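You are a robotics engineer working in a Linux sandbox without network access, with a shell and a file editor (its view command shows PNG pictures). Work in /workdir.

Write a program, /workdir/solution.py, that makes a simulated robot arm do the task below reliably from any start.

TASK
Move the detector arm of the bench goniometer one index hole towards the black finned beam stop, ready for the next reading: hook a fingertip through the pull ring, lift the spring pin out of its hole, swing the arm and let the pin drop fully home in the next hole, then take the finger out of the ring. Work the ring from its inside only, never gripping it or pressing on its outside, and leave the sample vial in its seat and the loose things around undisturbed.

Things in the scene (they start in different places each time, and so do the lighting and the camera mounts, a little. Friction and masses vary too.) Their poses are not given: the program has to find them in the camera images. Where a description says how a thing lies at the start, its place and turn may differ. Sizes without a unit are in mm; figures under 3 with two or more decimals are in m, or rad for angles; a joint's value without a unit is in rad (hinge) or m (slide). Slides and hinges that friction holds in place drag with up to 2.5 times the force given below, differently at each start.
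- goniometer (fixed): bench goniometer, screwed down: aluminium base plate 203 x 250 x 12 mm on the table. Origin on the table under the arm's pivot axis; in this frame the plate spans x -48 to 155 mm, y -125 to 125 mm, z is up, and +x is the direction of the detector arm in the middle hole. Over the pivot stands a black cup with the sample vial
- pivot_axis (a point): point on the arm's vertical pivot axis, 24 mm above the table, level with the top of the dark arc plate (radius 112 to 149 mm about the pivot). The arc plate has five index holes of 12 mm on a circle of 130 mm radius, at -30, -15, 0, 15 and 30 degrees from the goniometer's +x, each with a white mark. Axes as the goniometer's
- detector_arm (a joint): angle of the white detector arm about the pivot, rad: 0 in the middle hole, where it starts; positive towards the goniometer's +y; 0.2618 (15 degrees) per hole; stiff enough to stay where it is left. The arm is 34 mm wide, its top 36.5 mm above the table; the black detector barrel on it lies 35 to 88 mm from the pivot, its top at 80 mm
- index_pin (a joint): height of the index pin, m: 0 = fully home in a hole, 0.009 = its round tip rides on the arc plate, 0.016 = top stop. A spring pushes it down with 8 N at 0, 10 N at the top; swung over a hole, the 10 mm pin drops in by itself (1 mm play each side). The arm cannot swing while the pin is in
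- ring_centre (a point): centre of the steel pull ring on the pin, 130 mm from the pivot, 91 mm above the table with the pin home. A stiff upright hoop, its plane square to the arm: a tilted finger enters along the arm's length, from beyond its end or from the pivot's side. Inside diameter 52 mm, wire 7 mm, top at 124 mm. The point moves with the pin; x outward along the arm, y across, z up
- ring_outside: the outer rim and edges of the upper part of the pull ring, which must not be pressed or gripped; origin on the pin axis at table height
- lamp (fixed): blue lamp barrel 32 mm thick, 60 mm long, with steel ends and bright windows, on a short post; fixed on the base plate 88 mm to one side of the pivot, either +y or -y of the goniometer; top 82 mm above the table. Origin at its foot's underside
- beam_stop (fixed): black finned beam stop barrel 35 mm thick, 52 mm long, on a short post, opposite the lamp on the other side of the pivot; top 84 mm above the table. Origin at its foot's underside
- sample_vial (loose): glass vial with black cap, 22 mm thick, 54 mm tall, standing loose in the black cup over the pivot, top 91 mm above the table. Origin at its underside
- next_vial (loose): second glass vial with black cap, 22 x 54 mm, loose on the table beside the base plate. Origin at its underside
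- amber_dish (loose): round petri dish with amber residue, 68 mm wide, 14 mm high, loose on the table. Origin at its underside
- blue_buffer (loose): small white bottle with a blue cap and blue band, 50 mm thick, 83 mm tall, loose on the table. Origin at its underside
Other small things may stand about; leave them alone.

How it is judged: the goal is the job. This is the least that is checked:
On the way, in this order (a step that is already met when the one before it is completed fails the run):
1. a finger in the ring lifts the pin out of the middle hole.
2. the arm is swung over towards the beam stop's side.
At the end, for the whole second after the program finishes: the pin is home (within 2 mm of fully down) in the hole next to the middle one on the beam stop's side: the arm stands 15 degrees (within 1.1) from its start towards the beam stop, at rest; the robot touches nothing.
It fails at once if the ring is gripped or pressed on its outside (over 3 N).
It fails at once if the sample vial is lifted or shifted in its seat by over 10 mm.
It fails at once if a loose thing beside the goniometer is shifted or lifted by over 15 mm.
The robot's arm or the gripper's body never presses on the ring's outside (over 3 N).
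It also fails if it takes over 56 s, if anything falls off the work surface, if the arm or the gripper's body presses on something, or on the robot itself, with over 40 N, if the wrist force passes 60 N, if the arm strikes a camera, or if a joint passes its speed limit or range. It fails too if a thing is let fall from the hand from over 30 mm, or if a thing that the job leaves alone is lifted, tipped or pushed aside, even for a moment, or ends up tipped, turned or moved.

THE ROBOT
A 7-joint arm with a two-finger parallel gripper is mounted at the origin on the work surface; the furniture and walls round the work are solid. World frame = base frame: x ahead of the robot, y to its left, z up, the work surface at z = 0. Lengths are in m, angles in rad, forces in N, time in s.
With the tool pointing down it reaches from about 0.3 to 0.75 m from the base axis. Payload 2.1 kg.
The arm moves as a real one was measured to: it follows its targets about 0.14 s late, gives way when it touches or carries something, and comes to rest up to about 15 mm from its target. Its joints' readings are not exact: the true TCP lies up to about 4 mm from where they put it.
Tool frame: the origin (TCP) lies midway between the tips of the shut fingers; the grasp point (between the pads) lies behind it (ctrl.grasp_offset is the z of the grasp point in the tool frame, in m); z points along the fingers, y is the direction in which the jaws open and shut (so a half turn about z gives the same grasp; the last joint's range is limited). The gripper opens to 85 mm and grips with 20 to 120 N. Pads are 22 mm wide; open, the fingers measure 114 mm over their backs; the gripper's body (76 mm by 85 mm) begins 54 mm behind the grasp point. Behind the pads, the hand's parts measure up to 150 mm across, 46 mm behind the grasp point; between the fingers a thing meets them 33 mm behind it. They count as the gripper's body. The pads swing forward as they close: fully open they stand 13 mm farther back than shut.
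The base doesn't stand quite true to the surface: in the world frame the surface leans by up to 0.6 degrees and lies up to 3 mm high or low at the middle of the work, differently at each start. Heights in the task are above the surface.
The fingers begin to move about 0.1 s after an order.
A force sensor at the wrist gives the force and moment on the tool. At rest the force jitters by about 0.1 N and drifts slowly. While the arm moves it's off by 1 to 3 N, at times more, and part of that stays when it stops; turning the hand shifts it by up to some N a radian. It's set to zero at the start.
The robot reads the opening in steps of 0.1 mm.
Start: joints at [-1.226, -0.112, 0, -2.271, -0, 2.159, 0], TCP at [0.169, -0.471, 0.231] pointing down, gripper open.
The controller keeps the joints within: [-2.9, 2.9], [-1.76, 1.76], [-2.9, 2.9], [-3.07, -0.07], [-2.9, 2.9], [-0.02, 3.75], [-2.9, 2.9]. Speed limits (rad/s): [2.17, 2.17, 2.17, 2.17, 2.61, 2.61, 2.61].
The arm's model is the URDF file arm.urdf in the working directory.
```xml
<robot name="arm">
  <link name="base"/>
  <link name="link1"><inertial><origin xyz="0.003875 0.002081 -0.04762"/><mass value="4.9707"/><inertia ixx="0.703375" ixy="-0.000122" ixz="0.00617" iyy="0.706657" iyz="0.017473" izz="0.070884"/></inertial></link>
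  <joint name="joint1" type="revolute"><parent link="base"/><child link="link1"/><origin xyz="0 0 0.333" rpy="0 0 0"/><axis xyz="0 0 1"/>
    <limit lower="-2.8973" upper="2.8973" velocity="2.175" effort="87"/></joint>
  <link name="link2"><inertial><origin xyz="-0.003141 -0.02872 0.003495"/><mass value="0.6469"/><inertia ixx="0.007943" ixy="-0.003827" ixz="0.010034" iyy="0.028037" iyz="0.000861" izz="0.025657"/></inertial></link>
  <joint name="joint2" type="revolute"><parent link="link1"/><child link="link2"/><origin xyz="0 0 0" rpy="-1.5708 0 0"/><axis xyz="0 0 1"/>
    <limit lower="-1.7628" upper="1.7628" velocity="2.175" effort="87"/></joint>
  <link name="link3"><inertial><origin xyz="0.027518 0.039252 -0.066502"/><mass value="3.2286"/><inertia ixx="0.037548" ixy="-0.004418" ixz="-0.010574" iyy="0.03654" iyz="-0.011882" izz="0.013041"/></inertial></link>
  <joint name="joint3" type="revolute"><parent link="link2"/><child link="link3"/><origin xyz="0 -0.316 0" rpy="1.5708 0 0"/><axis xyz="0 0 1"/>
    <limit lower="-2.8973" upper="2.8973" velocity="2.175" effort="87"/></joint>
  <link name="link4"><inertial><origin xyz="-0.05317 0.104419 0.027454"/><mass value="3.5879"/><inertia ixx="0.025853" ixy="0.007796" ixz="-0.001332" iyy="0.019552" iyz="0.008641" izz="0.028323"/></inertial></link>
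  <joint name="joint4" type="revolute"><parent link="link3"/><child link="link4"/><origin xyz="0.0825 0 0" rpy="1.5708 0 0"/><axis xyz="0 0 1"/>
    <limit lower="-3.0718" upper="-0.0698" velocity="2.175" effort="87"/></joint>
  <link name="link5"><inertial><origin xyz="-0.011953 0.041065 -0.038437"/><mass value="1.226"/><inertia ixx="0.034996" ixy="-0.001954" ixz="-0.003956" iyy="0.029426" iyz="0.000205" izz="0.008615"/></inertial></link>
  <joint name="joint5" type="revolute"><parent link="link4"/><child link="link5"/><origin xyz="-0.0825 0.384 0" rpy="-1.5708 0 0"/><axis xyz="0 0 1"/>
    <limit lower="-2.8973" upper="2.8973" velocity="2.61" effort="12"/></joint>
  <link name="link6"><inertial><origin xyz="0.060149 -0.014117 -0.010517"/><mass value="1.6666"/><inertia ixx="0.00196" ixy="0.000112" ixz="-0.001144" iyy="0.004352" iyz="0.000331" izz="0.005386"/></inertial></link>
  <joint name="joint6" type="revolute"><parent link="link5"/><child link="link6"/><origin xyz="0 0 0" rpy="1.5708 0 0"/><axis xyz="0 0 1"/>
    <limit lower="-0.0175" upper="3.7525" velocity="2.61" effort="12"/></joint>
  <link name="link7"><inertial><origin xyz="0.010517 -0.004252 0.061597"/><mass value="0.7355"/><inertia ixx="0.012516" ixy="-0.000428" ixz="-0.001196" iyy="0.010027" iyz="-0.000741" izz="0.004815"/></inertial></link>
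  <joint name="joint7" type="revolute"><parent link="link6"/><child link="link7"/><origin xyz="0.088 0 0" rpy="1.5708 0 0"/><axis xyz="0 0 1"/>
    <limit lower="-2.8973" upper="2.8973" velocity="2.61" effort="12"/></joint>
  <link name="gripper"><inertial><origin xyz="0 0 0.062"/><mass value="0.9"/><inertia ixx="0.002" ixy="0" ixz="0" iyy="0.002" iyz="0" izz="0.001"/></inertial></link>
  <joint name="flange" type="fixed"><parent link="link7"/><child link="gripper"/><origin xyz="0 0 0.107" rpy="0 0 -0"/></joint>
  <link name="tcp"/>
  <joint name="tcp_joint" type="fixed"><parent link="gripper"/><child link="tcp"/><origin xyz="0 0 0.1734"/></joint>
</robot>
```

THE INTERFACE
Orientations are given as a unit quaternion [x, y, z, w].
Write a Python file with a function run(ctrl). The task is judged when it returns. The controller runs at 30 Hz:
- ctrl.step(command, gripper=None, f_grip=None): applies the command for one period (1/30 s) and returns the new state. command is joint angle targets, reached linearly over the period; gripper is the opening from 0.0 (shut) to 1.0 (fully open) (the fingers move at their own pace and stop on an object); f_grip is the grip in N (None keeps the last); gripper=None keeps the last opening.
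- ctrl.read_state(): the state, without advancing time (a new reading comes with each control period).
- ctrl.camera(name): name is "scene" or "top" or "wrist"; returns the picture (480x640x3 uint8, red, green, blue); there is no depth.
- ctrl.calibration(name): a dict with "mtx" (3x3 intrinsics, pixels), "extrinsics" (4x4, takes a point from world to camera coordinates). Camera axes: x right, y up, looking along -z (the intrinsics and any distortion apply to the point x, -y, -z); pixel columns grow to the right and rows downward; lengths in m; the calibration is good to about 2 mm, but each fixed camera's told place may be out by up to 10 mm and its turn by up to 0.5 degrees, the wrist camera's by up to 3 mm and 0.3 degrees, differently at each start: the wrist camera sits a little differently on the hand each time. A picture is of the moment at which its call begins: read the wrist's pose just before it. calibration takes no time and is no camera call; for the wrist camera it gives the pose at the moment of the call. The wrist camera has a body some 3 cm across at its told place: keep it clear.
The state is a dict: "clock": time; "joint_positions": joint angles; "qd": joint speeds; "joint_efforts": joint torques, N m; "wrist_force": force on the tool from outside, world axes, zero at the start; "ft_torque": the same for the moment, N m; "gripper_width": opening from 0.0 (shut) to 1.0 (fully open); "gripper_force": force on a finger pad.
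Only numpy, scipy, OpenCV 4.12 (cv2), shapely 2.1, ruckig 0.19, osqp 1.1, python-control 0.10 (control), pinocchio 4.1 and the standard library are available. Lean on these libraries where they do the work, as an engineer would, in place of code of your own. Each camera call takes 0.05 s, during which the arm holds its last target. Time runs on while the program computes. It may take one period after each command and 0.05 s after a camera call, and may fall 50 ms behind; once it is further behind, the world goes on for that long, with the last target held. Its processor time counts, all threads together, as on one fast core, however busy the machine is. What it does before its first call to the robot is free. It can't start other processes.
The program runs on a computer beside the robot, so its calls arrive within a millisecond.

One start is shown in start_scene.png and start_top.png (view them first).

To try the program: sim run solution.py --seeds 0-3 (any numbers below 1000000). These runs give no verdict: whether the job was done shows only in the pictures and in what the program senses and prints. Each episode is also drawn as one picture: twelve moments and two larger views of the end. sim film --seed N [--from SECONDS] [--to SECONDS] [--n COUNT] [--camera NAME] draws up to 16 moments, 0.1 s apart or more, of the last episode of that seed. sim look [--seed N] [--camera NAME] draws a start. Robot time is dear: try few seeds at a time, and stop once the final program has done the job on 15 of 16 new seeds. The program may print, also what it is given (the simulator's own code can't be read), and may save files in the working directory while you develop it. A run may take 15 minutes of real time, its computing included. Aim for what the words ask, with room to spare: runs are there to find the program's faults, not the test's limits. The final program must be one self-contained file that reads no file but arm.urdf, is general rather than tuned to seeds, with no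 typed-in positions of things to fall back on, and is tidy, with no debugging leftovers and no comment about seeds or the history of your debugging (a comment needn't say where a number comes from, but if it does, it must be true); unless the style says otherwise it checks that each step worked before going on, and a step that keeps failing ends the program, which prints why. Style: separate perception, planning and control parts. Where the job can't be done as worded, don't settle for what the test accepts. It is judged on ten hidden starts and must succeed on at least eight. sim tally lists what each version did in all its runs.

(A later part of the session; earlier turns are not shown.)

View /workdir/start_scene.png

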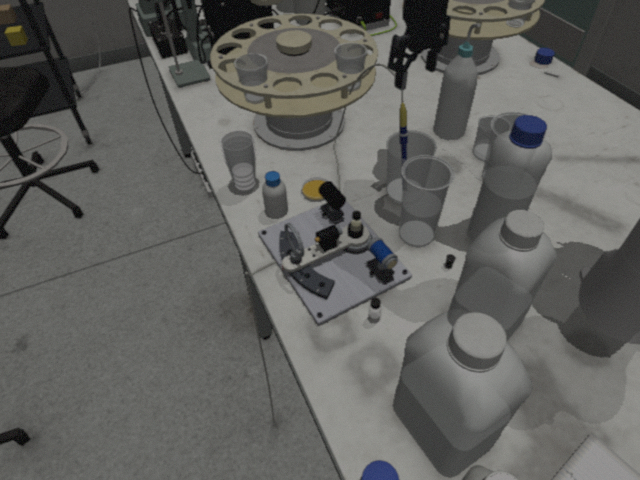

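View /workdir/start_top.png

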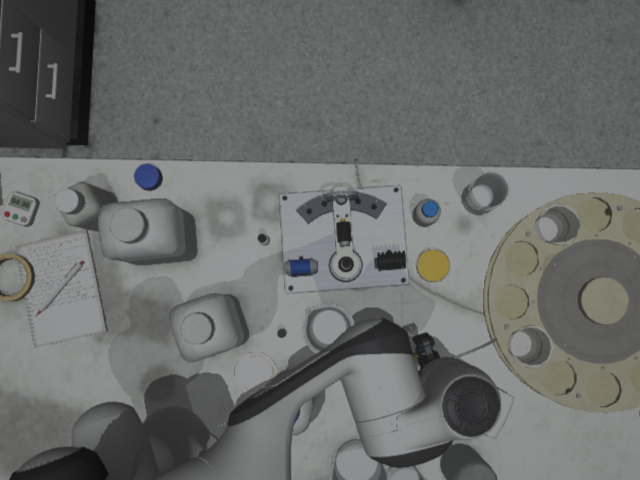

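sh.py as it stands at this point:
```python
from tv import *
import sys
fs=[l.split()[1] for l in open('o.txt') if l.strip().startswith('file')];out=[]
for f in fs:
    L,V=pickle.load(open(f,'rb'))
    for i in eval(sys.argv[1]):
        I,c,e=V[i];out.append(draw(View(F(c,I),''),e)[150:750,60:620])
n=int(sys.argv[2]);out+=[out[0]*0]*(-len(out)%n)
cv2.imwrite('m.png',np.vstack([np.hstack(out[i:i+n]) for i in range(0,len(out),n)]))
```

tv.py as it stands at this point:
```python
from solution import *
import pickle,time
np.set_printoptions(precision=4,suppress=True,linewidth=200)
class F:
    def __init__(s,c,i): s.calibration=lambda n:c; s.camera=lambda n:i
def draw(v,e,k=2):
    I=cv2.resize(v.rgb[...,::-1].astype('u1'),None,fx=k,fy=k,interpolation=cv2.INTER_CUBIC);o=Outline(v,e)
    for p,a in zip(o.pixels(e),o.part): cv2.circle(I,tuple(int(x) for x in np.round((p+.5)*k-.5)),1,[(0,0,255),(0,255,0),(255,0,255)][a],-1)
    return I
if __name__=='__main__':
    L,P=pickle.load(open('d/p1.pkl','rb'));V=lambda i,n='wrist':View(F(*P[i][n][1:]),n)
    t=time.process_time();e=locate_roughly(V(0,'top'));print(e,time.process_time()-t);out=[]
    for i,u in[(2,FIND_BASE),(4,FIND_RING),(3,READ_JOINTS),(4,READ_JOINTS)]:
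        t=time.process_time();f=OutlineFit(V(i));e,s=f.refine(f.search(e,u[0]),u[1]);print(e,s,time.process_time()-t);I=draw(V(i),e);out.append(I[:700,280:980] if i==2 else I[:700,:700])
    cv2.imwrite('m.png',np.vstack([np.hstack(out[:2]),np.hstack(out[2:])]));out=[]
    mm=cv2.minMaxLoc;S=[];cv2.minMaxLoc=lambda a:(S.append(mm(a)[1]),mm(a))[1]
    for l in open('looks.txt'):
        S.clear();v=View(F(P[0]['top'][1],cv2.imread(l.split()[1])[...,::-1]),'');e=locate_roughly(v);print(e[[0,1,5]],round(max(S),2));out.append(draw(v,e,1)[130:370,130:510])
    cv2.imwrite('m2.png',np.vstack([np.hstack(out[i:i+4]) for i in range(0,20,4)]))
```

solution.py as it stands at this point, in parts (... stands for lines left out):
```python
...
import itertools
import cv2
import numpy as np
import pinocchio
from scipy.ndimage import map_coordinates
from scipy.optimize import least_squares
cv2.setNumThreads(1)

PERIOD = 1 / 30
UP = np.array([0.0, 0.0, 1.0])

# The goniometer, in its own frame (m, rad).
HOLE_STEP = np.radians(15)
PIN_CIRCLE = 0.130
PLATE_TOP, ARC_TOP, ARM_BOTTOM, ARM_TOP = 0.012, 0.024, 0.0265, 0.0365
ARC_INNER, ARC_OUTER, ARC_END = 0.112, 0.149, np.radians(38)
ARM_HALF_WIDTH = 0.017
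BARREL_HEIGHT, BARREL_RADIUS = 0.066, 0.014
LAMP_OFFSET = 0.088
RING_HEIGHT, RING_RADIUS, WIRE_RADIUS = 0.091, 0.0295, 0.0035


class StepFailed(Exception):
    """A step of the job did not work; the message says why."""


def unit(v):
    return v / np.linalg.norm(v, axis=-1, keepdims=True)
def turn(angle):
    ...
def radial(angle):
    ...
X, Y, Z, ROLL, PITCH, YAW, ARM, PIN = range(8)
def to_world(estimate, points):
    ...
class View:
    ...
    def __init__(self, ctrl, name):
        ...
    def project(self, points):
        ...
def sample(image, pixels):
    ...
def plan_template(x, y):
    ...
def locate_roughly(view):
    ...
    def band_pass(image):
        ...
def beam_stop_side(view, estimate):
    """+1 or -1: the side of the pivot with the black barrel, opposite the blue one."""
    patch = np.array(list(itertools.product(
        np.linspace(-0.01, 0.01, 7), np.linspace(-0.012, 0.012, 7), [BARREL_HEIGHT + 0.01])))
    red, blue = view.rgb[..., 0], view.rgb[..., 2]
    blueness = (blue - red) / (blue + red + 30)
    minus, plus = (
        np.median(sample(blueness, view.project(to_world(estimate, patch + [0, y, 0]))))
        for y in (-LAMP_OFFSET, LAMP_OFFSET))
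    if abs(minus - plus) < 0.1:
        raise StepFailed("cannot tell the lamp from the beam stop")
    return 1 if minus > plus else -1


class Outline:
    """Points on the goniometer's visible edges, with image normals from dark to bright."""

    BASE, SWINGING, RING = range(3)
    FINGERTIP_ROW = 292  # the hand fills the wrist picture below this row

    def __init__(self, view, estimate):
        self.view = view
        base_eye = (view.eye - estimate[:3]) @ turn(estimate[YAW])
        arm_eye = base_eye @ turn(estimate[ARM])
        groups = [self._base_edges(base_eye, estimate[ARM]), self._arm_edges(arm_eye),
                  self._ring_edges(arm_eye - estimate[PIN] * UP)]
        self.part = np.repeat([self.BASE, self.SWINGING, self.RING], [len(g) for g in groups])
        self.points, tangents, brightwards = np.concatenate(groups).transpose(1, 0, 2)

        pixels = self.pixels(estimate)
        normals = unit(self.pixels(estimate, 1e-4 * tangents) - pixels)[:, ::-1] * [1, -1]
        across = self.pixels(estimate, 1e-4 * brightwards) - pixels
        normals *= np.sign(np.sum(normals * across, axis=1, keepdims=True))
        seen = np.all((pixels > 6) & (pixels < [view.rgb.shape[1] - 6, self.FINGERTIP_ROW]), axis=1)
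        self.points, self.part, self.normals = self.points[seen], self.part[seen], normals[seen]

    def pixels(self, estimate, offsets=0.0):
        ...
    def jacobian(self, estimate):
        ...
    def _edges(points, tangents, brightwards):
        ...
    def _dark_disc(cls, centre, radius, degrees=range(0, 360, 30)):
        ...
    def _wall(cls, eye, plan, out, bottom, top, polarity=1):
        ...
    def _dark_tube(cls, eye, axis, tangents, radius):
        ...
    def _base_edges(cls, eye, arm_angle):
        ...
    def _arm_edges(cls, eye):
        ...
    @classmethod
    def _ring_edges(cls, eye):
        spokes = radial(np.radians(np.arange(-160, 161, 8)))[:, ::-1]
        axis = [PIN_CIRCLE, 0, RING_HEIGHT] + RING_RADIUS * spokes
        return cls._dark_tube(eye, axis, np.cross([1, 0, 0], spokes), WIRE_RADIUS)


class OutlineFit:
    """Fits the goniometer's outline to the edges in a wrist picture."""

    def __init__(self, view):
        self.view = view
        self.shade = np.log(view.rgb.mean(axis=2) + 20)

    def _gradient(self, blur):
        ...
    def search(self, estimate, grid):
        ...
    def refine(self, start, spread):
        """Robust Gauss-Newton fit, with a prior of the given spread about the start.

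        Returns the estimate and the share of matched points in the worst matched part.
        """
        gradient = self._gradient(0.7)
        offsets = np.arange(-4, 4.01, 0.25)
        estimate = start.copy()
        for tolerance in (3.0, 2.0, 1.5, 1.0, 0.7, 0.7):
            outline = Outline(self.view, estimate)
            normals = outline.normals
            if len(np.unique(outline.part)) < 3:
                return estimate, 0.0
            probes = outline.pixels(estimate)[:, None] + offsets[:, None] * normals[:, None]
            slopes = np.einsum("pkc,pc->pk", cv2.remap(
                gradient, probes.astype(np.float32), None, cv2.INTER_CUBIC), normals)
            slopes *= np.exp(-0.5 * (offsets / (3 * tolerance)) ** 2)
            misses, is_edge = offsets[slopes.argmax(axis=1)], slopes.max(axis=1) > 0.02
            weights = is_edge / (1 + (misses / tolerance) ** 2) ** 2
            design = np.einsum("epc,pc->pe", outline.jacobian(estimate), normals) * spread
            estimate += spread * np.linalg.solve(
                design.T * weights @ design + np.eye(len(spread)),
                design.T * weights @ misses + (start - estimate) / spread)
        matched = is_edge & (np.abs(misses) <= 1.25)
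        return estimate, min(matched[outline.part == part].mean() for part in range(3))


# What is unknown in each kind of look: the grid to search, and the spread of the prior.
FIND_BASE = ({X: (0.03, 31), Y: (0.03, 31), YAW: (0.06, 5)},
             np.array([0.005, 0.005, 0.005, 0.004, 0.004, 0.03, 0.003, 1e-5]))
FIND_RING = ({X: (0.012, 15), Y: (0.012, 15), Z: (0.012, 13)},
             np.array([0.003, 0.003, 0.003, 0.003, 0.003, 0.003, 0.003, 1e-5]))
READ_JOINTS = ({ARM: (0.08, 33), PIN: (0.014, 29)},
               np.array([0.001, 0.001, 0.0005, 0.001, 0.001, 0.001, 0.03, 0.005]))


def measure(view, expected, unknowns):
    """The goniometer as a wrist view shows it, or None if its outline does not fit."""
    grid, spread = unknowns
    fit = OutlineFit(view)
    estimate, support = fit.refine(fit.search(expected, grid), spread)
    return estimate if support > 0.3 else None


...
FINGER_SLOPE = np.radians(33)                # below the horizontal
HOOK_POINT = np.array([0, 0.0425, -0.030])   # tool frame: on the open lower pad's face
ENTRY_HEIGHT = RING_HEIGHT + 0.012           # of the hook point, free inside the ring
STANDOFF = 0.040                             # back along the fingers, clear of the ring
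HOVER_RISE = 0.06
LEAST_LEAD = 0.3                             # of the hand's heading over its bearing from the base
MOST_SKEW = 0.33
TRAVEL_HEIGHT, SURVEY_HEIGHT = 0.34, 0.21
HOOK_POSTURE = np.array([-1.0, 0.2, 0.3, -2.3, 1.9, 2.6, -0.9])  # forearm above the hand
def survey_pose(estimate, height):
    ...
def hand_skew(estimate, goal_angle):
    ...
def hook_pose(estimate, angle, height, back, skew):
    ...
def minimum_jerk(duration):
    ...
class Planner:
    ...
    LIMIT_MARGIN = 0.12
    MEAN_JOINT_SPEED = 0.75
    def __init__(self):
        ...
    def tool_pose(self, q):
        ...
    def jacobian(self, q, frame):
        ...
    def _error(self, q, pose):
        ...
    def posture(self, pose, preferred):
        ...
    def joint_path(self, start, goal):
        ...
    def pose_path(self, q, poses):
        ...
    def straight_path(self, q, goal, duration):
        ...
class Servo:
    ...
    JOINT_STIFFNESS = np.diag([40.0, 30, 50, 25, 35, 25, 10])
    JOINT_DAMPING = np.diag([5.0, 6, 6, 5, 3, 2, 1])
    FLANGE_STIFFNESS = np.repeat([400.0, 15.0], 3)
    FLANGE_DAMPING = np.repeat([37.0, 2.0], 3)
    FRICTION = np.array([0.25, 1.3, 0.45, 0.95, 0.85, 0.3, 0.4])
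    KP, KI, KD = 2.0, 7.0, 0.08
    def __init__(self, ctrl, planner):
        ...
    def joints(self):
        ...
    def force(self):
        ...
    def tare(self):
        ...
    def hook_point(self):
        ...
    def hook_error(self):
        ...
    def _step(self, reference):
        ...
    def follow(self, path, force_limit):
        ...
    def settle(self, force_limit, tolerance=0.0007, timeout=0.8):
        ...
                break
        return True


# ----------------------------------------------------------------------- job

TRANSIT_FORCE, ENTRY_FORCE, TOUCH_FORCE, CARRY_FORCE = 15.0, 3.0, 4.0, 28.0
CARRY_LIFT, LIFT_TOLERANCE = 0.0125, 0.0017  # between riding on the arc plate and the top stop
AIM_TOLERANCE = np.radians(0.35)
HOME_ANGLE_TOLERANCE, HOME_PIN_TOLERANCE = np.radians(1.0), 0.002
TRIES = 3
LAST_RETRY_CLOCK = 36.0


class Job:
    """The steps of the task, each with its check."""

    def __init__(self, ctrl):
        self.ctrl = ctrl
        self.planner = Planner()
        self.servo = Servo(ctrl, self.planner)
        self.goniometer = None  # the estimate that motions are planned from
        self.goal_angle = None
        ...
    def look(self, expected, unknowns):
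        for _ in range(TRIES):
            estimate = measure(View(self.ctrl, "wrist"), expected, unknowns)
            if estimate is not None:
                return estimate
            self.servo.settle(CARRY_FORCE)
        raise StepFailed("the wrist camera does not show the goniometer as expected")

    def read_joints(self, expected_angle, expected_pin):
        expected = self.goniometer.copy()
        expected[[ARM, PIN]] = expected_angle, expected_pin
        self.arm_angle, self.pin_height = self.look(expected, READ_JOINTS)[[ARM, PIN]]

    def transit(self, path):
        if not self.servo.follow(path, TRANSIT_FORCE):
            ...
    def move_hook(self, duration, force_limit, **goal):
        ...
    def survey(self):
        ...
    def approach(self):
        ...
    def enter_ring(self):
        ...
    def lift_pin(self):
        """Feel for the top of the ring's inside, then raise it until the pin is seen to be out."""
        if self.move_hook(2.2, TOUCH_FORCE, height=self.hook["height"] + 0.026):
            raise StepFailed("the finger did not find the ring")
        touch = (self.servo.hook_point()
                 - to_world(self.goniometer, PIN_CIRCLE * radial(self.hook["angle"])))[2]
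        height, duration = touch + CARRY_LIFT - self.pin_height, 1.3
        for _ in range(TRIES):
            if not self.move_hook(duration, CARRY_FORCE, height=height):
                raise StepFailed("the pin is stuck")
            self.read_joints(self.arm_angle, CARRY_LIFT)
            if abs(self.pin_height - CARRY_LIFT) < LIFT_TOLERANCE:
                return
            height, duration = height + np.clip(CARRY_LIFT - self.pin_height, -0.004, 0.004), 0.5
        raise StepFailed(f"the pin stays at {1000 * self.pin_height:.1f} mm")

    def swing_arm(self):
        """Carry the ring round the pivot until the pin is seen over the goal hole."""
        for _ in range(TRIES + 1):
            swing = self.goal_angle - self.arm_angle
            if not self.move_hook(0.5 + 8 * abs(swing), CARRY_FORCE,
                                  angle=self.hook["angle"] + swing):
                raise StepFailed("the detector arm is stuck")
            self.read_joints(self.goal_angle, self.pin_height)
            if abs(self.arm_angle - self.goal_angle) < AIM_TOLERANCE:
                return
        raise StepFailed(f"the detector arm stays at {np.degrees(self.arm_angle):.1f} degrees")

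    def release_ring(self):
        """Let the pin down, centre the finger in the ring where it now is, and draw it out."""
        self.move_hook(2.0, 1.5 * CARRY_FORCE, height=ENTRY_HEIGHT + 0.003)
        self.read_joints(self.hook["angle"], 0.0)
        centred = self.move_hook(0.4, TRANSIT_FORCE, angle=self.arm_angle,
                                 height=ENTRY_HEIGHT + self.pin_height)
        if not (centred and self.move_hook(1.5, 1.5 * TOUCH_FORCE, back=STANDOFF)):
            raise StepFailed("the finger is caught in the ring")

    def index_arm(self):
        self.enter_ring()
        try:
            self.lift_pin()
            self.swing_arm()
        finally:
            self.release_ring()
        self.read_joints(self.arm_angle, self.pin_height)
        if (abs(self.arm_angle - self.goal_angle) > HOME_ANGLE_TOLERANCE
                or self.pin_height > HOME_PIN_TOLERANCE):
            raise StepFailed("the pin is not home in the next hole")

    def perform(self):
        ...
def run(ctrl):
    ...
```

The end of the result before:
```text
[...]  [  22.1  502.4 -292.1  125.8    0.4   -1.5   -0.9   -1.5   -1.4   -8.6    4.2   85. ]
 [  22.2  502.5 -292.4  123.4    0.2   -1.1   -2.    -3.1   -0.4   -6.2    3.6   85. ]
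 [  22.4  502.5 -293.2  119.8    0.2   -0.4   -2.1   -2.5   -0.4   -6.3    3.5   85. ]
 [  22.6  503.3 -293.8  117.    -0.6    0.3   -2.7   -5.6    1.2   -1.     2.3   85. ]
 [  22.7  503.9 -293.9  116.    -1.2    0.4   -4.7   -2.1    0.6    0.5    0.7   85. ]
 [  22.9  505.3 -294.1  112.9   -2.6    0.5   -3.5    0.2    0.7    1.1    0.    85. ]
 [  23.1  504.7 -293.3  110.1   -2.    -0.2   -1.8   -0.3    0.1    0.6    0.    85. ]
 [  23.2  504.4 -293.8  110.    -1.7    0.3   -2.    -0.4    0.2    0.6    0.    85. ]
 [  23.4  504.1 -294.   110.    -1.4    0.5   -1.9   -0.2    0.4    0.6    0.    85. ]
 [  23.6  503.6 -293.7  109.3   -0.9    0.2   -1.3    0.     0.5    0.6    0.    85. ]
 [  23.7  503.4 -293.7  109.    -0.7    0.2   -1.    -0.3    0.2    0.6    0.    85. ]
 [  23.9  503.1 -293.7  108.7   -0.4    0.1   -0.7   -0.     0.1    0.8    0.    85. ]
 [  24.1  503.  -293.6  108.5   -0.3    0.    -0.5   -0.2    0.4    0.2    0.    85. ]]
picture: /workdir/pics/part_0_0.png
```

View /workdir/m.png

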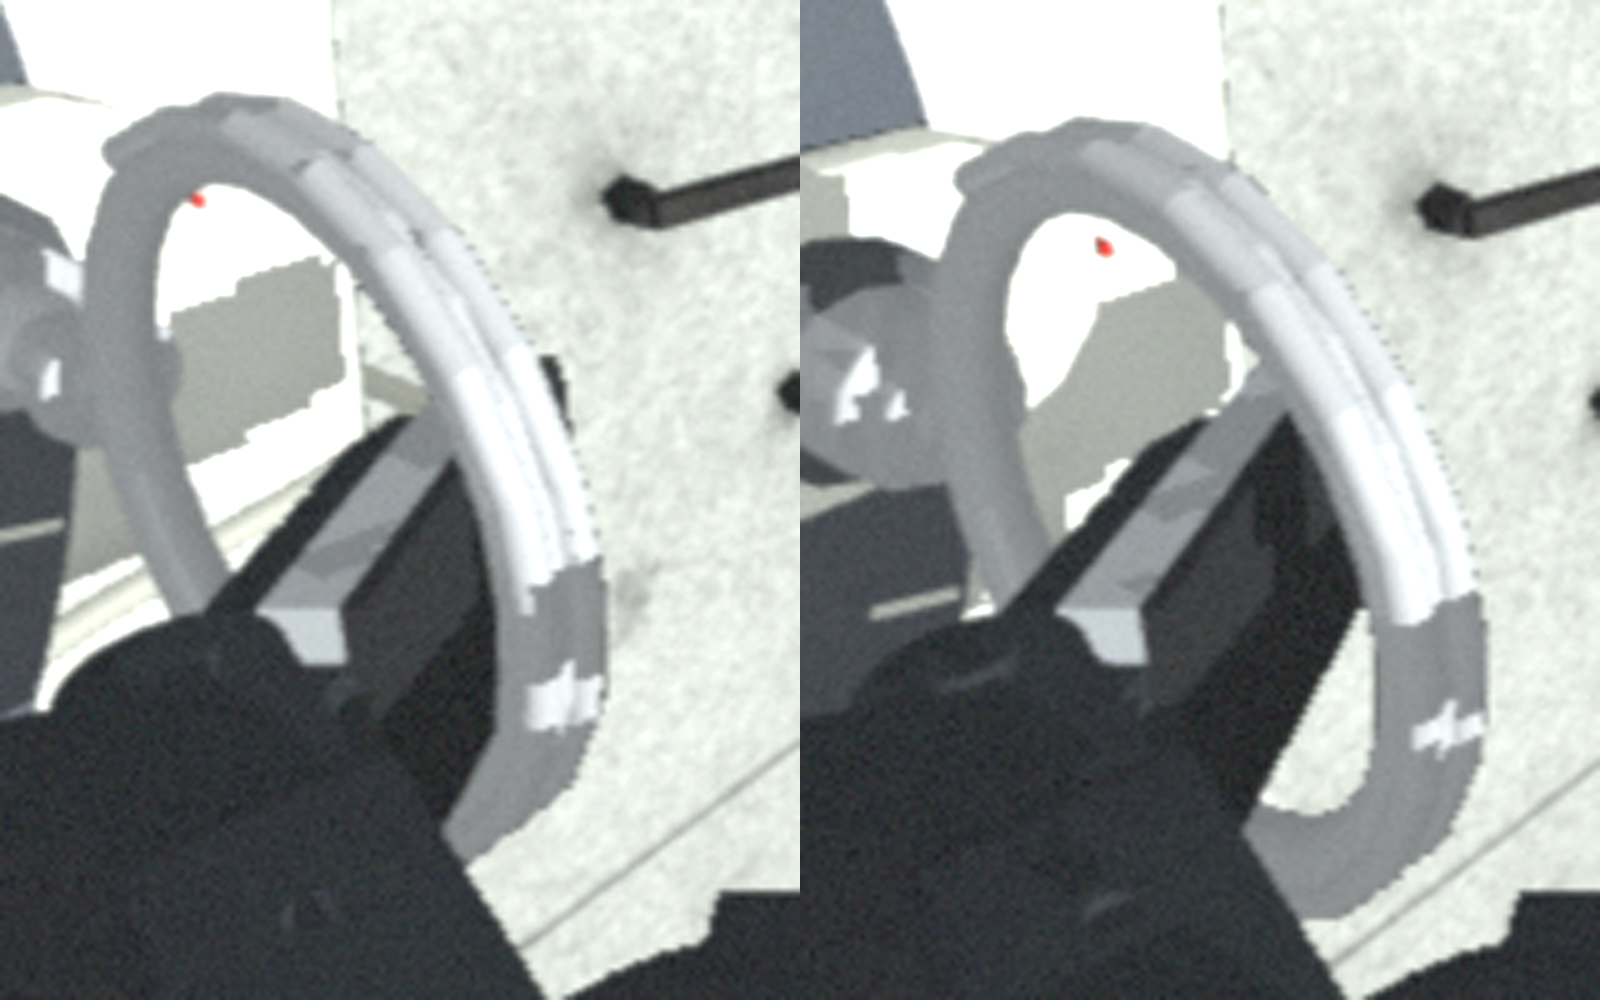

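```bash
cd /workdir; sim run dbg.py --seeds 1,15,20,23 | tee o.txt; python sh.py "[1,2,-1]" 3; python -c "
import cv2;cv2.imwrite('m.png',cv2.resize(cv2.imread('m.png'),None,fx=.8,fy=.8,interpolation=cv2.INTER_AREA))"
```

View /workdir/m.png

```text
seed 1: ran (28.61 s, 0.06 s of it while the program computed)
  peaks (forces smoothed over 0.04 s; joint_speed as a share of its limit): {'wrist_N': 11.31, 'joint_speed': 0.54}
  printed:
       see [ 364.9 -224.    -2.1] yaw 10.5 arm 0.05 pin 0.0 sup 0.96
    9.3 {'height': 0.111} True err 4.2 Fmax 1.9 [-0.6  0.2  0.1  0.  85. ]
       see [ 366.1 -221.8   -2.9] yaw 10.5 arm 0.06 pin 0.0 sup 0.85
    11.0 {'angle': 0.001, 'height': 0.103} True err 2.4 Fmax 1.2 [-0.1  0.1 -0.   0.  85. ]
    13.0 {'back': 0.0} True err 2.5 Fmax 1.2 [-0.3 -0.1  0.3  0.  85. ]
    14.3 {'height': 0.129} False err 2.4 Fmax 4.9 [ 0.7 -0.8 -4.8  1.9 85. ]
    16.5 {'height': 0.131} True err 3.5 Fmax 10.7 [ -1.   -1.4 -10.6   4.5  85. ]
       see [ 366.5 -222.    -2.9] yaw 10.5 arm 0.11 pin 11.0 sup 0.74
    19.2 {'angle': 0.261} True err 0.8 Fmax 11.8 [ -2.9  -3.8 -10.1   5.2  85. ]
       see [ 366.3 -221.5   -2.9] yaw 10.5 arm 14.49 pin 11.2 sup 0.77
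    20.0 {'angle': 0.27} True err 0.5 Fmax 11.9 [ -3.3  -4.  -10.5   5.4  85. ]
       see [ 366.3 -221.5   -2.9] yaw 10.5 arm 15.10 pin 11.3 sup 0.74
    22.6 {'height': 0.106} True err 5.2 Fmax 11.8 [-0.   0.   0.2  0.  85. ]
       see [ 365.9 -221.8   -2.9] yaw 10.5 arm 15.27 pin -0.6 sup 0.62
    23.9 {'angle': 0.267, 'height': 0.102} True err 1.9 Fmax 1.1 [-0.  -0.1  0.   0.  85. ]
    25.5 {'back': 0.04} True err 1.5 Fmax 1.4 [ 0.1 -0.  -0.1  0.  85. ]
       see [ 366.1 -221.7   -2.8] yaw 10.5 arm 15.35 pin -0.3 sup 0.79
    27.3 {'height': 0.163} True err 3.3 Fmax 1.5 [ 0.1 -0.5 -0.2  0.  85. ]
    Done: detector arm at 15.3 degrees, pin at -0.3 mm
    file d/r_288839.pkl
seed 15: ran (28.12 s)
  peaks (forces smoothed over 0.04 s; joint_speed as a share of its limit): {'wrist_N': 10.49, 'joint_speed': 0.54}
  printed:
       see [ 360.7 -308.1   -3.5] yaw -11.4 arm -0.01 pin 0.0 sup 0.94
    9.2 {'height': 0.111} True err 3.8 Fmax 1.5 [-0.2 -0.1  0.7  0.  85. ]
       see [ 362.4 -303.2   -4.9] yaw -11.5 arm -0.03 pin -0.0 sup 0.77
    11.1 {'angle': -0.0, 'height': 0.103} True err 2.8 Fmax 1.5 [-0.2 -0.1  0.4  0.  85. ]
    13.1 {'back': 0.0} True err 2.6 Fmax 1.1 [ 0.2 -0.2  0.1  0.  85. ]
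    14.4 {'height': 0.129} False err 2.2 Fmax 4.5 [ 1.1 -1.1 -4.2  1.5 85. ]
    16.5 {'height': 0.131} True err 3.7 Fmax 10.4 [  0.5   0.6 -10.3   3.7  85. ]
       see [ 362.7 -303.3   -4.8] yaw -11.5 arm -0.02 pin 11.0 sup 0.81
    19.3 {'angle': -0.262} True err 2.1 Fmax 10.8 [-0.6  1.6 -9.6  4.  85. ]
       see [ 363.7 -303.5   -4.7] yaw -11.5 arm -14.58 pin 10.4 sup 0.77
    20.1 {'angle': -0.269} True err 0.4 Fmax 10.0 [-0.6  1.7 -9.7  4.1 85. ]
       see [ 363.8 -303.6   -4.7] yaw -11.5 arm -15.02 pin 10.2 sup 0.77
    22.8 {'height': 0.106} True err 6.3 Fmax 9.9 [ 0.1  0.1  0.2  0.  85. ]
       see [ 363.4 -303.4   -4.8] yaw -11.5 arm -15.68 pin -0.4 sup 0.70
    23.9 {'angle': -0.274, 'height': 0.103} True err 2.5 Fmax 1.2 [ 0.1 -0.1 -0.2  0.  85. ]
    25.5 {'back': 0.04} True err 1.8 Fmax 1.1 [ 0.3  0.   0.2  0.  85. ]
       see [ 363.3 -303.4   -4.8] yaw -11.5 arm -15.64 pin 0.0 sup 0.90
    26.8 {'height': 0.163} True err 4.0 Fmax 1.6 [ 0.5 -0.1  0.2  0.  85. ]
    Done: detector arm at -15.6 degrees, pin at 0.0 mm
    file d/r_284268.pkl
seed 20: ran (27.87 s, 0.08 s of it while the program computed)
  peaks (forces smoothed over 0.04 s; joint_speed as a share of its limit): {'wrist_N': 10.57, 'joint_speed': 0.54}
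  printed:
       see [ 362.  -299.9   -1. ] yaw 0.1 arm -0.11 pin -0.0 sup 0.57
    9.1 {'height': 0.111} True err 3.7 Fmax 1.5 [-0.1 -0.2 -0.   0.  85. ]
       see [ 364.8 -298.6    0.2] yaw 0.1 arm -0.13 pin -0.0 sup 0.50
    10.7 {'angle': -0.002, 'height': 0.103} True err 3.1 Fmax 0.6 [-0.1  0.2  0.1  0.  85. ]
    12.6 {'back': 0.0} True err 2.3 Fmax 1.2 [-0.3 -0.1 -0.1  0.  85. ]
    13.8 {'height': 0.129} False err 2.0 Fmax 4.9 [ 1.1 -1.4 -4.5  2.1 85. ]
    15.9 {'height': 0.128} True err 3.6 Fmax 10.5 [ -0.    0.  -10.2   3.9  85. ]
       see [ 365.2 -298.8    0.1] yaw 0.1 arm -0.05 pin 10.8 sup 0.60
    18.7 {'angle': -0.263} True err 2.1 Fmax 11.1 [  0.2   2.  -10.2   3.9  85. ]
       see [ 365.8 -299.5    0.3] yaw 0.1 arm -14.51 pin 10.9 sup 0.68
    19.5 {'angle': -0.272} True err 0.4 Fmax 10.9 [  0.3   2.3 -10.2   3.9  85. ]
       see [ 365.8 -299.5    0.3] yaw 0.1 arm -15.09 pin 10.6 sup 0.71
    22.3 {'height': 0.106} True err 5.9 Fmax 10.6 [ 0.3  0.  -0.2  0.  85. ]
       see [ 365.4 -299.3    0.3] yaw 0.1 arm -15.57 pin -0.6 sup 0.64
    23.5 {'angle': -0.272, 'height': 0.102} True err 2.8 Fmax 1.3 [ 0.5  0.1 -0.1  0.  85. ]
    25.1 {'back': 0.04} True err 2.1 Fmax 1.7 [ 0.2  0.1 -0.4  0.  85. ]
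       see [ 365.4 -299.2    0.2] yaw 0.1 arm -15.61 pin 1.4 sup 0.66
    26.6 {'height': 0.163} True err 3.7 Fmax 1.5 [ 0.4  0.2  0.1  0.  85. ]
    Done: detector arm at -15.6 degrees, pin at 1.4 mm
    file d/r_315780.pkl
seed 23: ran (29.0 s)
  peaks (forces smoothed over 0.04 s; joint_speed as a share of its limit): {'wrist_N': 10.86, 'joint_speed': 0.54}
  printed:
       see [ 364.7 -318.2    2.3] yaw -9.7 arm 0.10 pin 0.0 sup 0.83
    9.6 {'height': 0.111} True err 3.5 Fmax 1.4 [-0.3 -0.1  0.5  0.  85. ]
       see [ 366.6 -318.5    2.3] yaw -9.7 arm 0.00 pin -0.0 sup 0.76
    11.1 {'angle': 0.0, 'height': 0.103} True err 1.8 Fmax 1.2 [-0.2 -0.4  0.5  0.  85. ]
    13.1 {'back': 0.0} True err 2.3 Fmax 1.2 [-0.2  0.4  0.1  0.  85. ]
    14.3 {'height': 0.129} False err 2.1 Fmax 4.8 [ 0.8 -0.8 -4.7  2.1 85. ]
    16.4 {'height': 0.129} True err 3.7 Fmax 10.4 [  0.6   0.  -10.2   4.   85. ]
       see [ 366.8 -318.8    2.2] yaw -9.8 arm 0.02 pin 10.1 sup 0.77
    17.1 {'height': 0.131} True err 0.8 Fmax 11.1 [  0.4   0.5 -10.6   4.1  85. ]
       see [ 366.8 -318.8    2.2] yaw -9.8 arm 0.02 pin 13.7 sup 0.73
    20.0 {'angle': 0.261} True err 1.5 Fmax 11.4 [ -1.3  -1.6 -10.5   4.8  85. ]
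       see [ 366.4 -318.2    2.2] yaw -9.7 arm 14.40 pin 12.9 sup 0.77
    20.8 {'angle': 0.272} True err 0.6 Fmax 11.3 [ -2.1  -1.7 -10.2   4.9  85. ]
       see [ 366.4 -318.2    2.2] yaw -9.7 arm 15.12 pin 13.3 sup 0.77
    23.7 {'height': 0.106} True err 5.1 Fmax 10.6 [-0.   0.4 -0.   0.  85. ]
       see [ 365.9 -318.3    2.1] yaw -9.7 arm 15.18 pin -1.2 sup 0.86
    24.8 {'angle': 0.265, 'height': 0.102} True err 2.3 Fmax 0.7 [ 0.1  0.2  0.1  0.  85. ]
    26.4 {'back': 0.04} True err 1.7 Fmax 1.4 [-0.2  0.2 -0.1  0.  85. ]
       see [ 366.2 -318.3    2.2] yaw -9.7 arm 15.25 pin -0.9 sup 0.84
    27.7 {'height': 0.163} True err 3.5 Fmax 2.0 [-0.1  0.4  0.1  0.  85. ]
    Done: detector arm at 15.2 degrees, pin at -0.9 mm
    file d/r_331277.pkl
seed 1 drawn, picture: /workdir/pics/film_7_1.png
seed 15 drawn, picture: /workdir/pics/film_7_15.png
seed 20 drawn, picture: /workdir/pics/film_7_20.png
seed 23 drawn, picture: /workdir/pics/film_7_23.png
4 run
```

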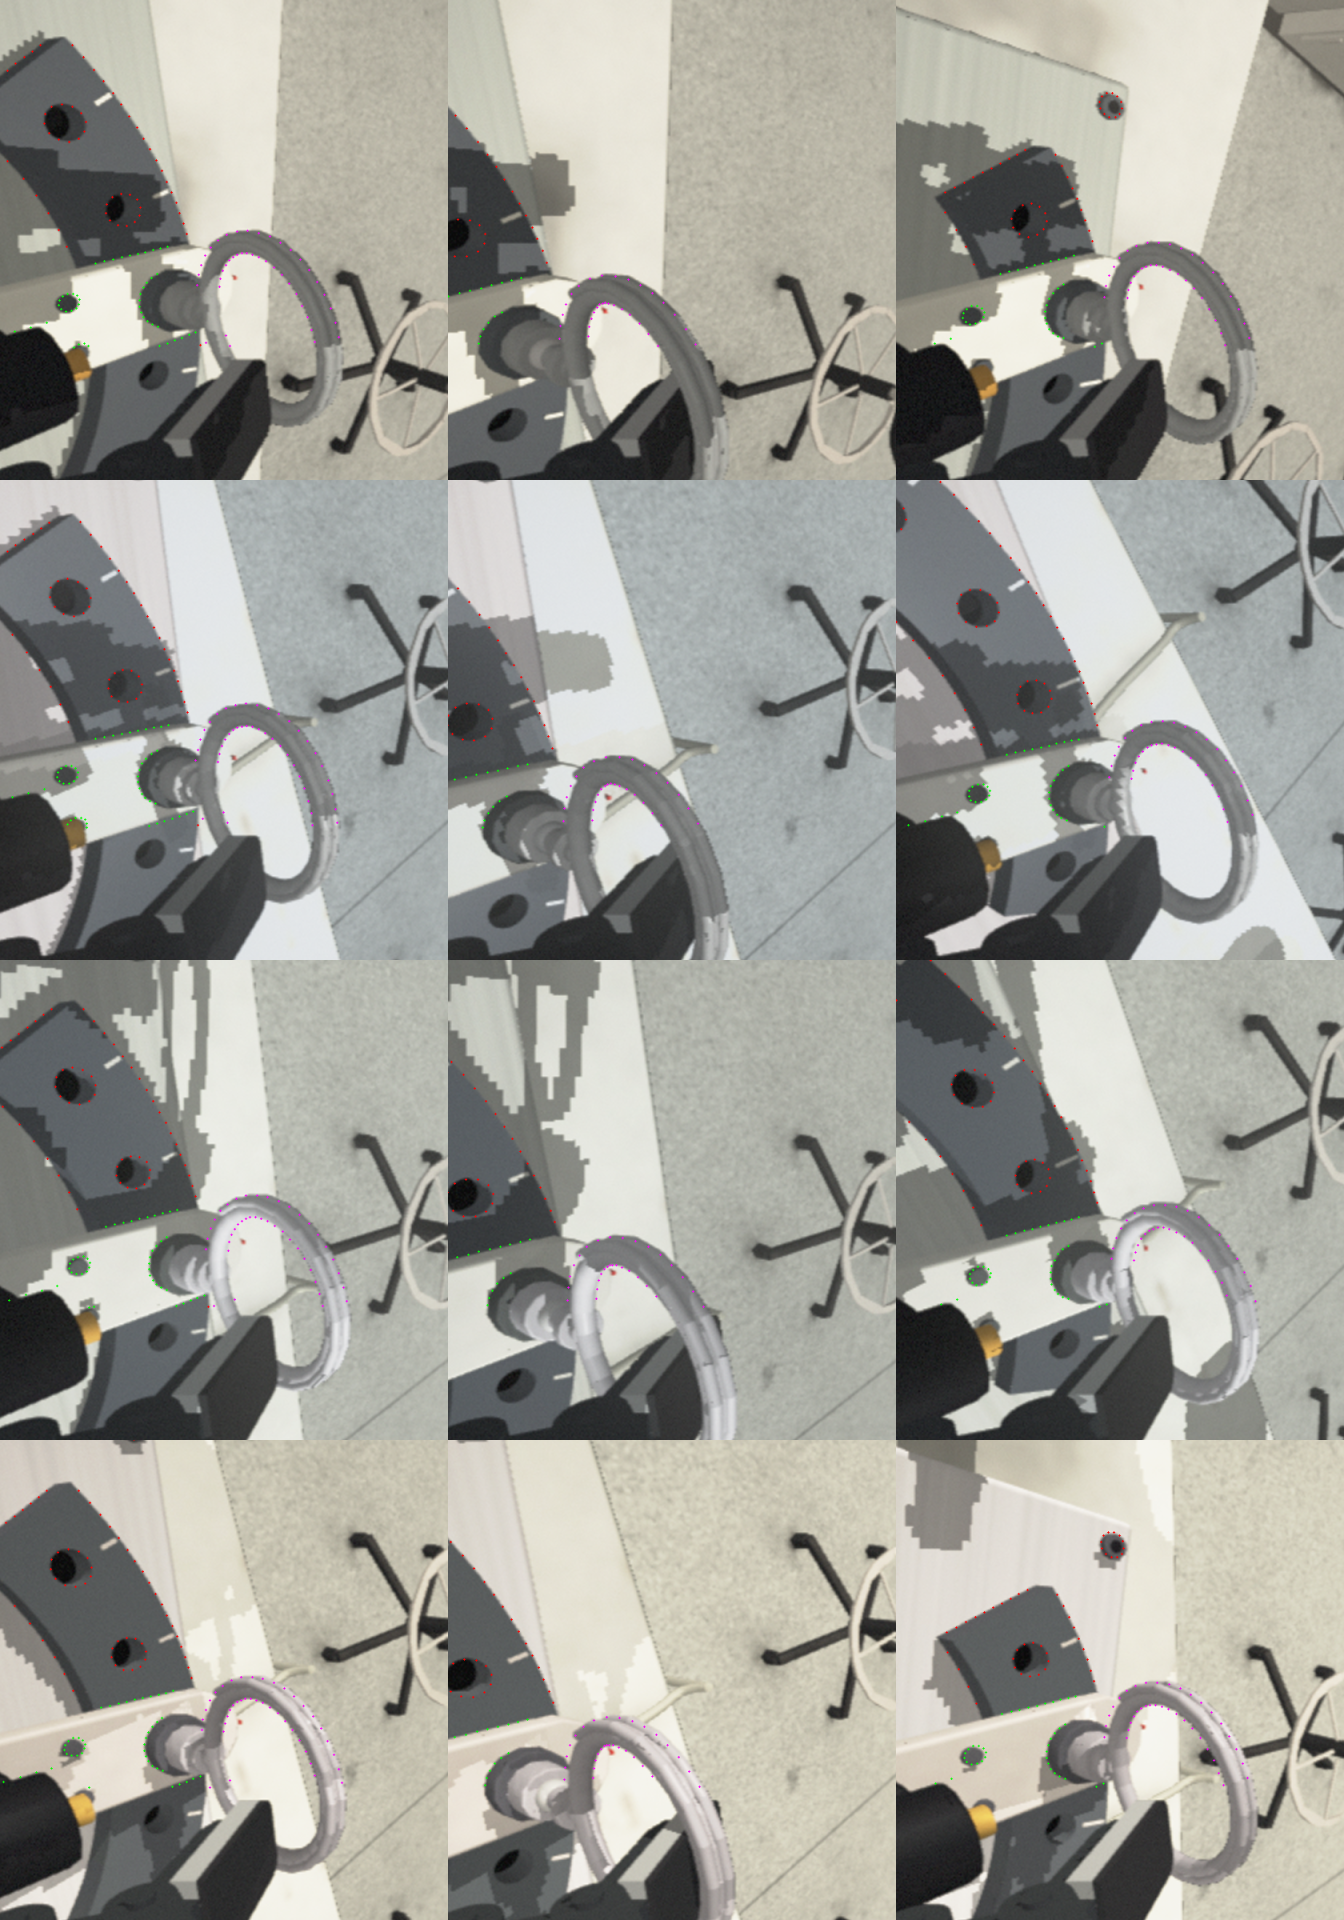

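```bash
cd /workdir; cat > ex.py <<'E'
import glob,pickle,numpy as np,itertools
from tv import F
np.set_printoptions(precision=1,suppress=True,linewidth=200)
src=open('solution.py').read()
D=[pickle.load(open(f,'rb'))[1] for f in sorted(glob.glob('d/r_*'))]
for mask,bead,pol in itertools.product([0,1],[0,.0005,.001],[0,1]):
    s=src
    if mask: s=s.replace("        self.points, self.part, self.normals =","        seen|=(pixels[:,0]>214)&(pixels[:,0]<395)&(pixels[:,1]>6)&(pixels[:,1]<390)\n        self.points, self.part, self.normals =")
    s=s.replace("return cls._dark_tube(eye, axis, np.cross([1, 0, 0], spokes), WIRE_RADIUS)",f"E=cls._dark_tube(eye, axis, np.cross([1, 0, 0], spokes), WIRE_RADIUS);sp=np.r_[spokes,spokes];k=(np.sum(E[:,2]*sp,1)>0)&(sp[:,2]>-.45);E[k,0]+={bead}*E[k,2];return E")
    if pol: s=s.replace("            slopes *= np.exp","            slopes[outline.part==2]=abs(slopes[outline.part==2])\n            slopes *= np.exp")
    G={};exec(s,G);R=[];H=[];U=[]
    for V in D:
        for i in(1,-2,-1,2,-3):
            I,c,e=V[i];f=G['OutlineFit'](G['View'](F(c,I),''));x=V[1][2].copy();x[6]=e[6]+.02;x[7]=.006
            e,u=f.refine(f.search(x,G['READ_JOINTS'][0]),G['READ_JOINTS'][1]);(R if i in(1,-2,-1) else H).append(e[7]*1e3);U.append(u)
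    print(mask,bead,pol,np.array(R),'rms %.2f'%np.sqrt(np.mean(np.square(R))),np.array(H),'%.2f %.2f'%(min(U),np.mean(U)))
E
OMP_NUM_THREADS=1 python ex.py
```

```text
0 0 0 [-0.7 -0.7 -0.9 -0.3 -0.4  0.  -0.1 -0.6 -0.2 -0.9 -0.6  1.2 -0.8 -1.2 -0.9] rms 0.73 [10.6 13.  10.9 10.3 10.9 11.3 10.8 10.6 10.  13.3] 0.43 0.74
0 0 1 [-0.3 -0.6 -0.4 -0.2 -0.3 -0.  -0.1 -0.6 -0.1 -0.7 -0.6  0.5 -0.3 -1.2 -0.8] rms 0.55 [10.7 13.1 10.8 10.1 11.1 11.3 10.8 10.7 10.2 13.3] 0.60 0.77
0 0.0005 0 [-0.4 -0.5 -0.6 -0.2 -0.2 -0.1 -0.  -0.2 -0.  -3.6 -0.5  0.6 -0.7 -1.  -1. ] rms 1.06 [10.9 14.  11.  10.2 11.2 11.5 11.1 10.7 10.4 14.1] 0.33 0.76
0 0.0005 1 [-0.2 -0.6 -0.3 -0.2 -0.1 -0.1 -0.1 -0.1  0.  -2.2 -0.4  0.4 -0.3 -1.  -0.7] rms 0.70 [11.  13.7 10.9 10.1 11.2 11.5 11.1 10.8 10.3 13.6] 0.48 0.81
0 0.001 0 [-0.2 -0.7 -0.4 -0.5 -0.7 -0.5 -0.4 -0.8 -0.4 -0.1 -0.9  0.4 -0.2 -1.  -0.7] rms 0.59 [10.6 13.2 10.4  9.6 10.5 10.9 10.6 10.4 10.4 14.3] 0.61 0.77
0 0.001 1 [-0.4 -0.8 -0.5 -0.5 -0.7 -0.6 -0.4 -0.8 -0.4 -0.8 -0.9  0.2 -0.7 -1.  -0.7] rms 0.66 [10.6 13.2 10.4  9.7 10.6 10.9 10.6 10.3 10.3 13.5] 0.64 0.81
1 0 0 [-0.2 -1.1 -0.4 -0.4  0.5 -0.1 -0.2 -0.2 -0.3 -0.9 -1.2 -0.5 -0.3 -1.2 -0.4] rms 0.65 [10.6 13.  10.9 10.3 10.9 11.3 10.8 10.6 10.  13.3] 0.56 0.74
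1 0 1 [-0.1 -0.3 -0.2 -0.3  0.6 -0.1 -0.2  0.4 -0.3 -0.6  0.2 -0.2 -0.1 -1.5 -0.3] rms 0.49 [10.7 13.1 10.8 10.1 11.1 11.3 10.8 10.7 10.2 13.3] 0.67 0.80
1 0.0005 0 [-0.1  0.2 -0.3 -0.3 -0.1 -0.2 -0.2 -0.1 -0.1 -2.  -0.3 -0.3 -0.3 -0.8 -0.3] rms 0.59 [10.9 14.  11.  10.2 11.2 11.5 11.1 10.7 10.4 14.1] 0.39 0.76
1 0.0005 1 [-0.1 -0.1 -0.2 -0.3 -0.1 -0.2 -0.2  0.1 -0.1 -0.8 -0.2 -0.2 -0.3 -0.7 -0.2] rms 0.33 [11.  13.7 10.9 10.1 11.2 11.5 11.1 10.8 10.3 13.6] 0.70 0.83
1 0.001 0 [-0.2 -0.5 -0.4 -0.4 -0.8 -0.5 -0.4 -0.7 -0.3 -3.7 -0.8 -6.7 -0.2 -0.8 -0.3] rms 2.03 [10.6 13.2 10.4  9.6 10.5 10.9 10.6 10.4 10.4 14.3] 0.31 0.75
1 0.001 1 [-0.2 -0.6 -0.4 -0.5 -0.8 -0.5 -0.5 -0.7 -0.3 -1.9 -0.8 -7.1 -0.4 -1.  -0.4] rms 1.98 [10.6 13.2 10.4  9.7 10.6 10.9 10.6 10.3 10.3 13.5] 0.52 0.81
```

```bash
cd /workdir; python - <<'E'
s=open('solution.py').read()
def rep(a,b):
    global s
    assert s.count(a)==1,a
    s=s.replace(a,b)
rep('''    FINGERTIP_ROW = 292  # the hand fills the wrist picture below this row
''','''    # The parts of the wrist picture that the hand leaves free: beyond and between the fingers.
    WINDOWS = (((6, 6), (634, 292)), ((218, 6), (390, 385)))
''')
rep('''        seen = np.all((pixels > 6) & (pixels < [view.rgb.shape[1] - 6, self.FINGERTIP_ROW]), axis=1)
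''','''        seen = np.any([np.all((pixels > low) & (pixels < high), axis=1)
                       for low, high in self.WINDOWS], axis=0)
''')
rep('''        return cls._dark_tube(eye, axis, np.cross([1, 0, 0], spokes), WIRE_RADIUS)
''','''        edges = cls._dark_tube(eye, axis, np.cross([1, 0, 0], spokes), WIRE_RADIUS)
        spokes = np.tile(spokes, (2, 1))
        upper_rim = (np.sum(edges[:, 2] * spokes, axis=1) > 0) & (spokes[:, 2] > -0.45)
        edges[upper_rim, 0] += RIM_BEAD * edges[upper_rim, 2]
        return edges
''')
rep('0.091, 0.0295, 0.0035\n','0.091, 0.0295, 0.0035\nRIM_BEAD = 0.0005  # the upper rim stands a little proud of the wire\n')
rep('''            slopes *= np.exp''','''            steel = outline.part == Outline.RING  # may shine brighter than its background
            slopes[steel] = np.abs(slopes[steel])
            slopes *= np.exp''')
rep('PIN: (0.014, 29)','PIN: (PIN_TRAVEL / 2, 25)')
rep('PIN_CIRCLE = 0.130\n','PIN_CIRCLE, PIN_TRAVEL = 0.130, 0.016\n')
rep('def read_joints(self, expected_angle, expected_pin):','def read_joints(self, expected_angle):')
rep('expected_angle, expected_pin\n','expected_angle, PIN_TRAVEL / 2\n')
rep('read_joints(self.arm_angle, CARRY_LIFT)','read_joints(self.arm_angle)')
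rep('read_joints(self.goal_angle, self.pin_height)','read_joints(self.goal_angle)')
rep('read_joints(self.hook["angle"], 0.0)','read_joints(self.hook["angle"])')
rep('read_joints(self.arm_angle, self.pin_height)','read_joints(self.arm_angle)')
rep('touch + CARRY_LIFT - self.pin_height, 1.3','touch + FINGER_GIVE + CARRY_LIFT - self.pin_height, 1.6')
rep('CARRY_LIFT, LIFT_TOLERANCE = 0.0125, 0.0017  #','CARRY_LIFT, LIFT_TOLERANCE = 0.0125, 0.002  #')
rep('AIM_TOLERANCE =','FINGER_GIVE = 0.002  # under the spring\'s load\nAIM_TOLERANCE =')
rep('self.move_hook(2.0, 1.5 * CARRY_FORCE, height=ENTRY_HEIGHT + 0.003)','''if not self.move_hook(3.0, 1.5 * CARRY_FORCE, height=ENTRY_HEIGHT + 0.005):
            raise StepFailed("the finger jammed while letting the pin down")''')
rep('LAST_RETRY_CLOCK = 36.0','LAST_RETRY_CLOCK = 33.0  # a later try might not end in time')
rep('''class Job:
    """The steps of the task, each with its check."""
''','''class Job:
    """The steps of the task, each with its check."""
''')
open('solution.py','w').write(s)
E
cat > ex.py <<'E'
from tv import *
import glob
np.set_printoptions(precision=2)
for fn in sorted(glob.glob('d/r_*')):
    V=pickle.load(open(fn,'rb'))[1];R=[]
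    for i in(1,-2,-1,2,-3):
        I,c,e=V[i];f=OutlineFit(View(F(c,I),''));r=[]
        for k in range(8):
            x=V[1][2].copy();x[6]=e[6]+np.random.uniform(-.03,.03);x[7]=.008;x[:3]+=np.random.randn(3)*.0004
            g,u=f.refine(f.search(x,READ_JOINTS[0]),READ_JOINTS[1]);r.append([g[7]*1e3,np.degrees(g[6]),u])
        r=np.array(r);R.append('%.1f..%.1f/%.1f..%.1f/%.2f'%(r[:,0].min(),r[:,0].max(),r[:,1].min(),r[:,1].max(),r[:,2].min()))
    v=View(F(V[0][1],V[0][0]),'');b=(v.rgb[...,2]-v.rgb[...,0])/(v.rgb[...,2]+v.rgb[...,0]+30)
    print(R,sample(b,v.project(to_world(V[0][2],np.array([[0,-.088,.076],[0,.088,.076]])))))
E
OMP_NUM_THREADS=1 python ex.py
```

View /workdir/pics/film_7_1.png

```text
['-0.6..0.1/-0.2..-0.0/0.83', '-0.5..-0.2/15.1..15.2/0.77', '-0.5..0.1/15.1..15.2/0.87', '10.8..11.2/-0.2..-0.1/0.83', '13.3..14.0/15.1..15.2/0.83'] [0.55 0.01]
['-0.4..-0.2/-0.1..-0.0/0.75', '-0.3..0.1/-15.7..-15.7/0.91', '-0.3..0.1/-15.7..-15.6/0.85', '10.8..11.1/-0.1..0.0/0.87', '9.9..10.2/-15.0..-15.0/0.90'] [-0.    0.42]
['-0.5..-0.1/0.1..0.2/0.85', '-0.0..0.3/15.2..15.3/0.69', '-0.4..-0.0/15.3..15.4/0.85', '11.1..11.5/-0.0..0.1/0.72', '11.3..11.7/15.0..15.2/0.82'] [ 0.41 -0.02]
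['-0.8..-0.2/-0.3..-0.1/0.77', '-0.3..0.1/-15.6..-15.5/0.84', '-0.7..-0.1/-15.6..-15.4/0.83', '10.8..11.1/-0.1..0.1/0.90', '10.5..10.9/-15.2..-15.1/0.77'] [-0.02  0.5 ]
['-0.3..0.0/-0.2..-0.1/0.88', '-0.6..-0.1/15.2..15.3/0.81', '-0.3..0.1/15.2..15.3/0.82', '10.2..10.5/-0.1..0.1/0.73', '13.5..13.8/15.1..15.1/0.77'] [0.51 0.05]
```

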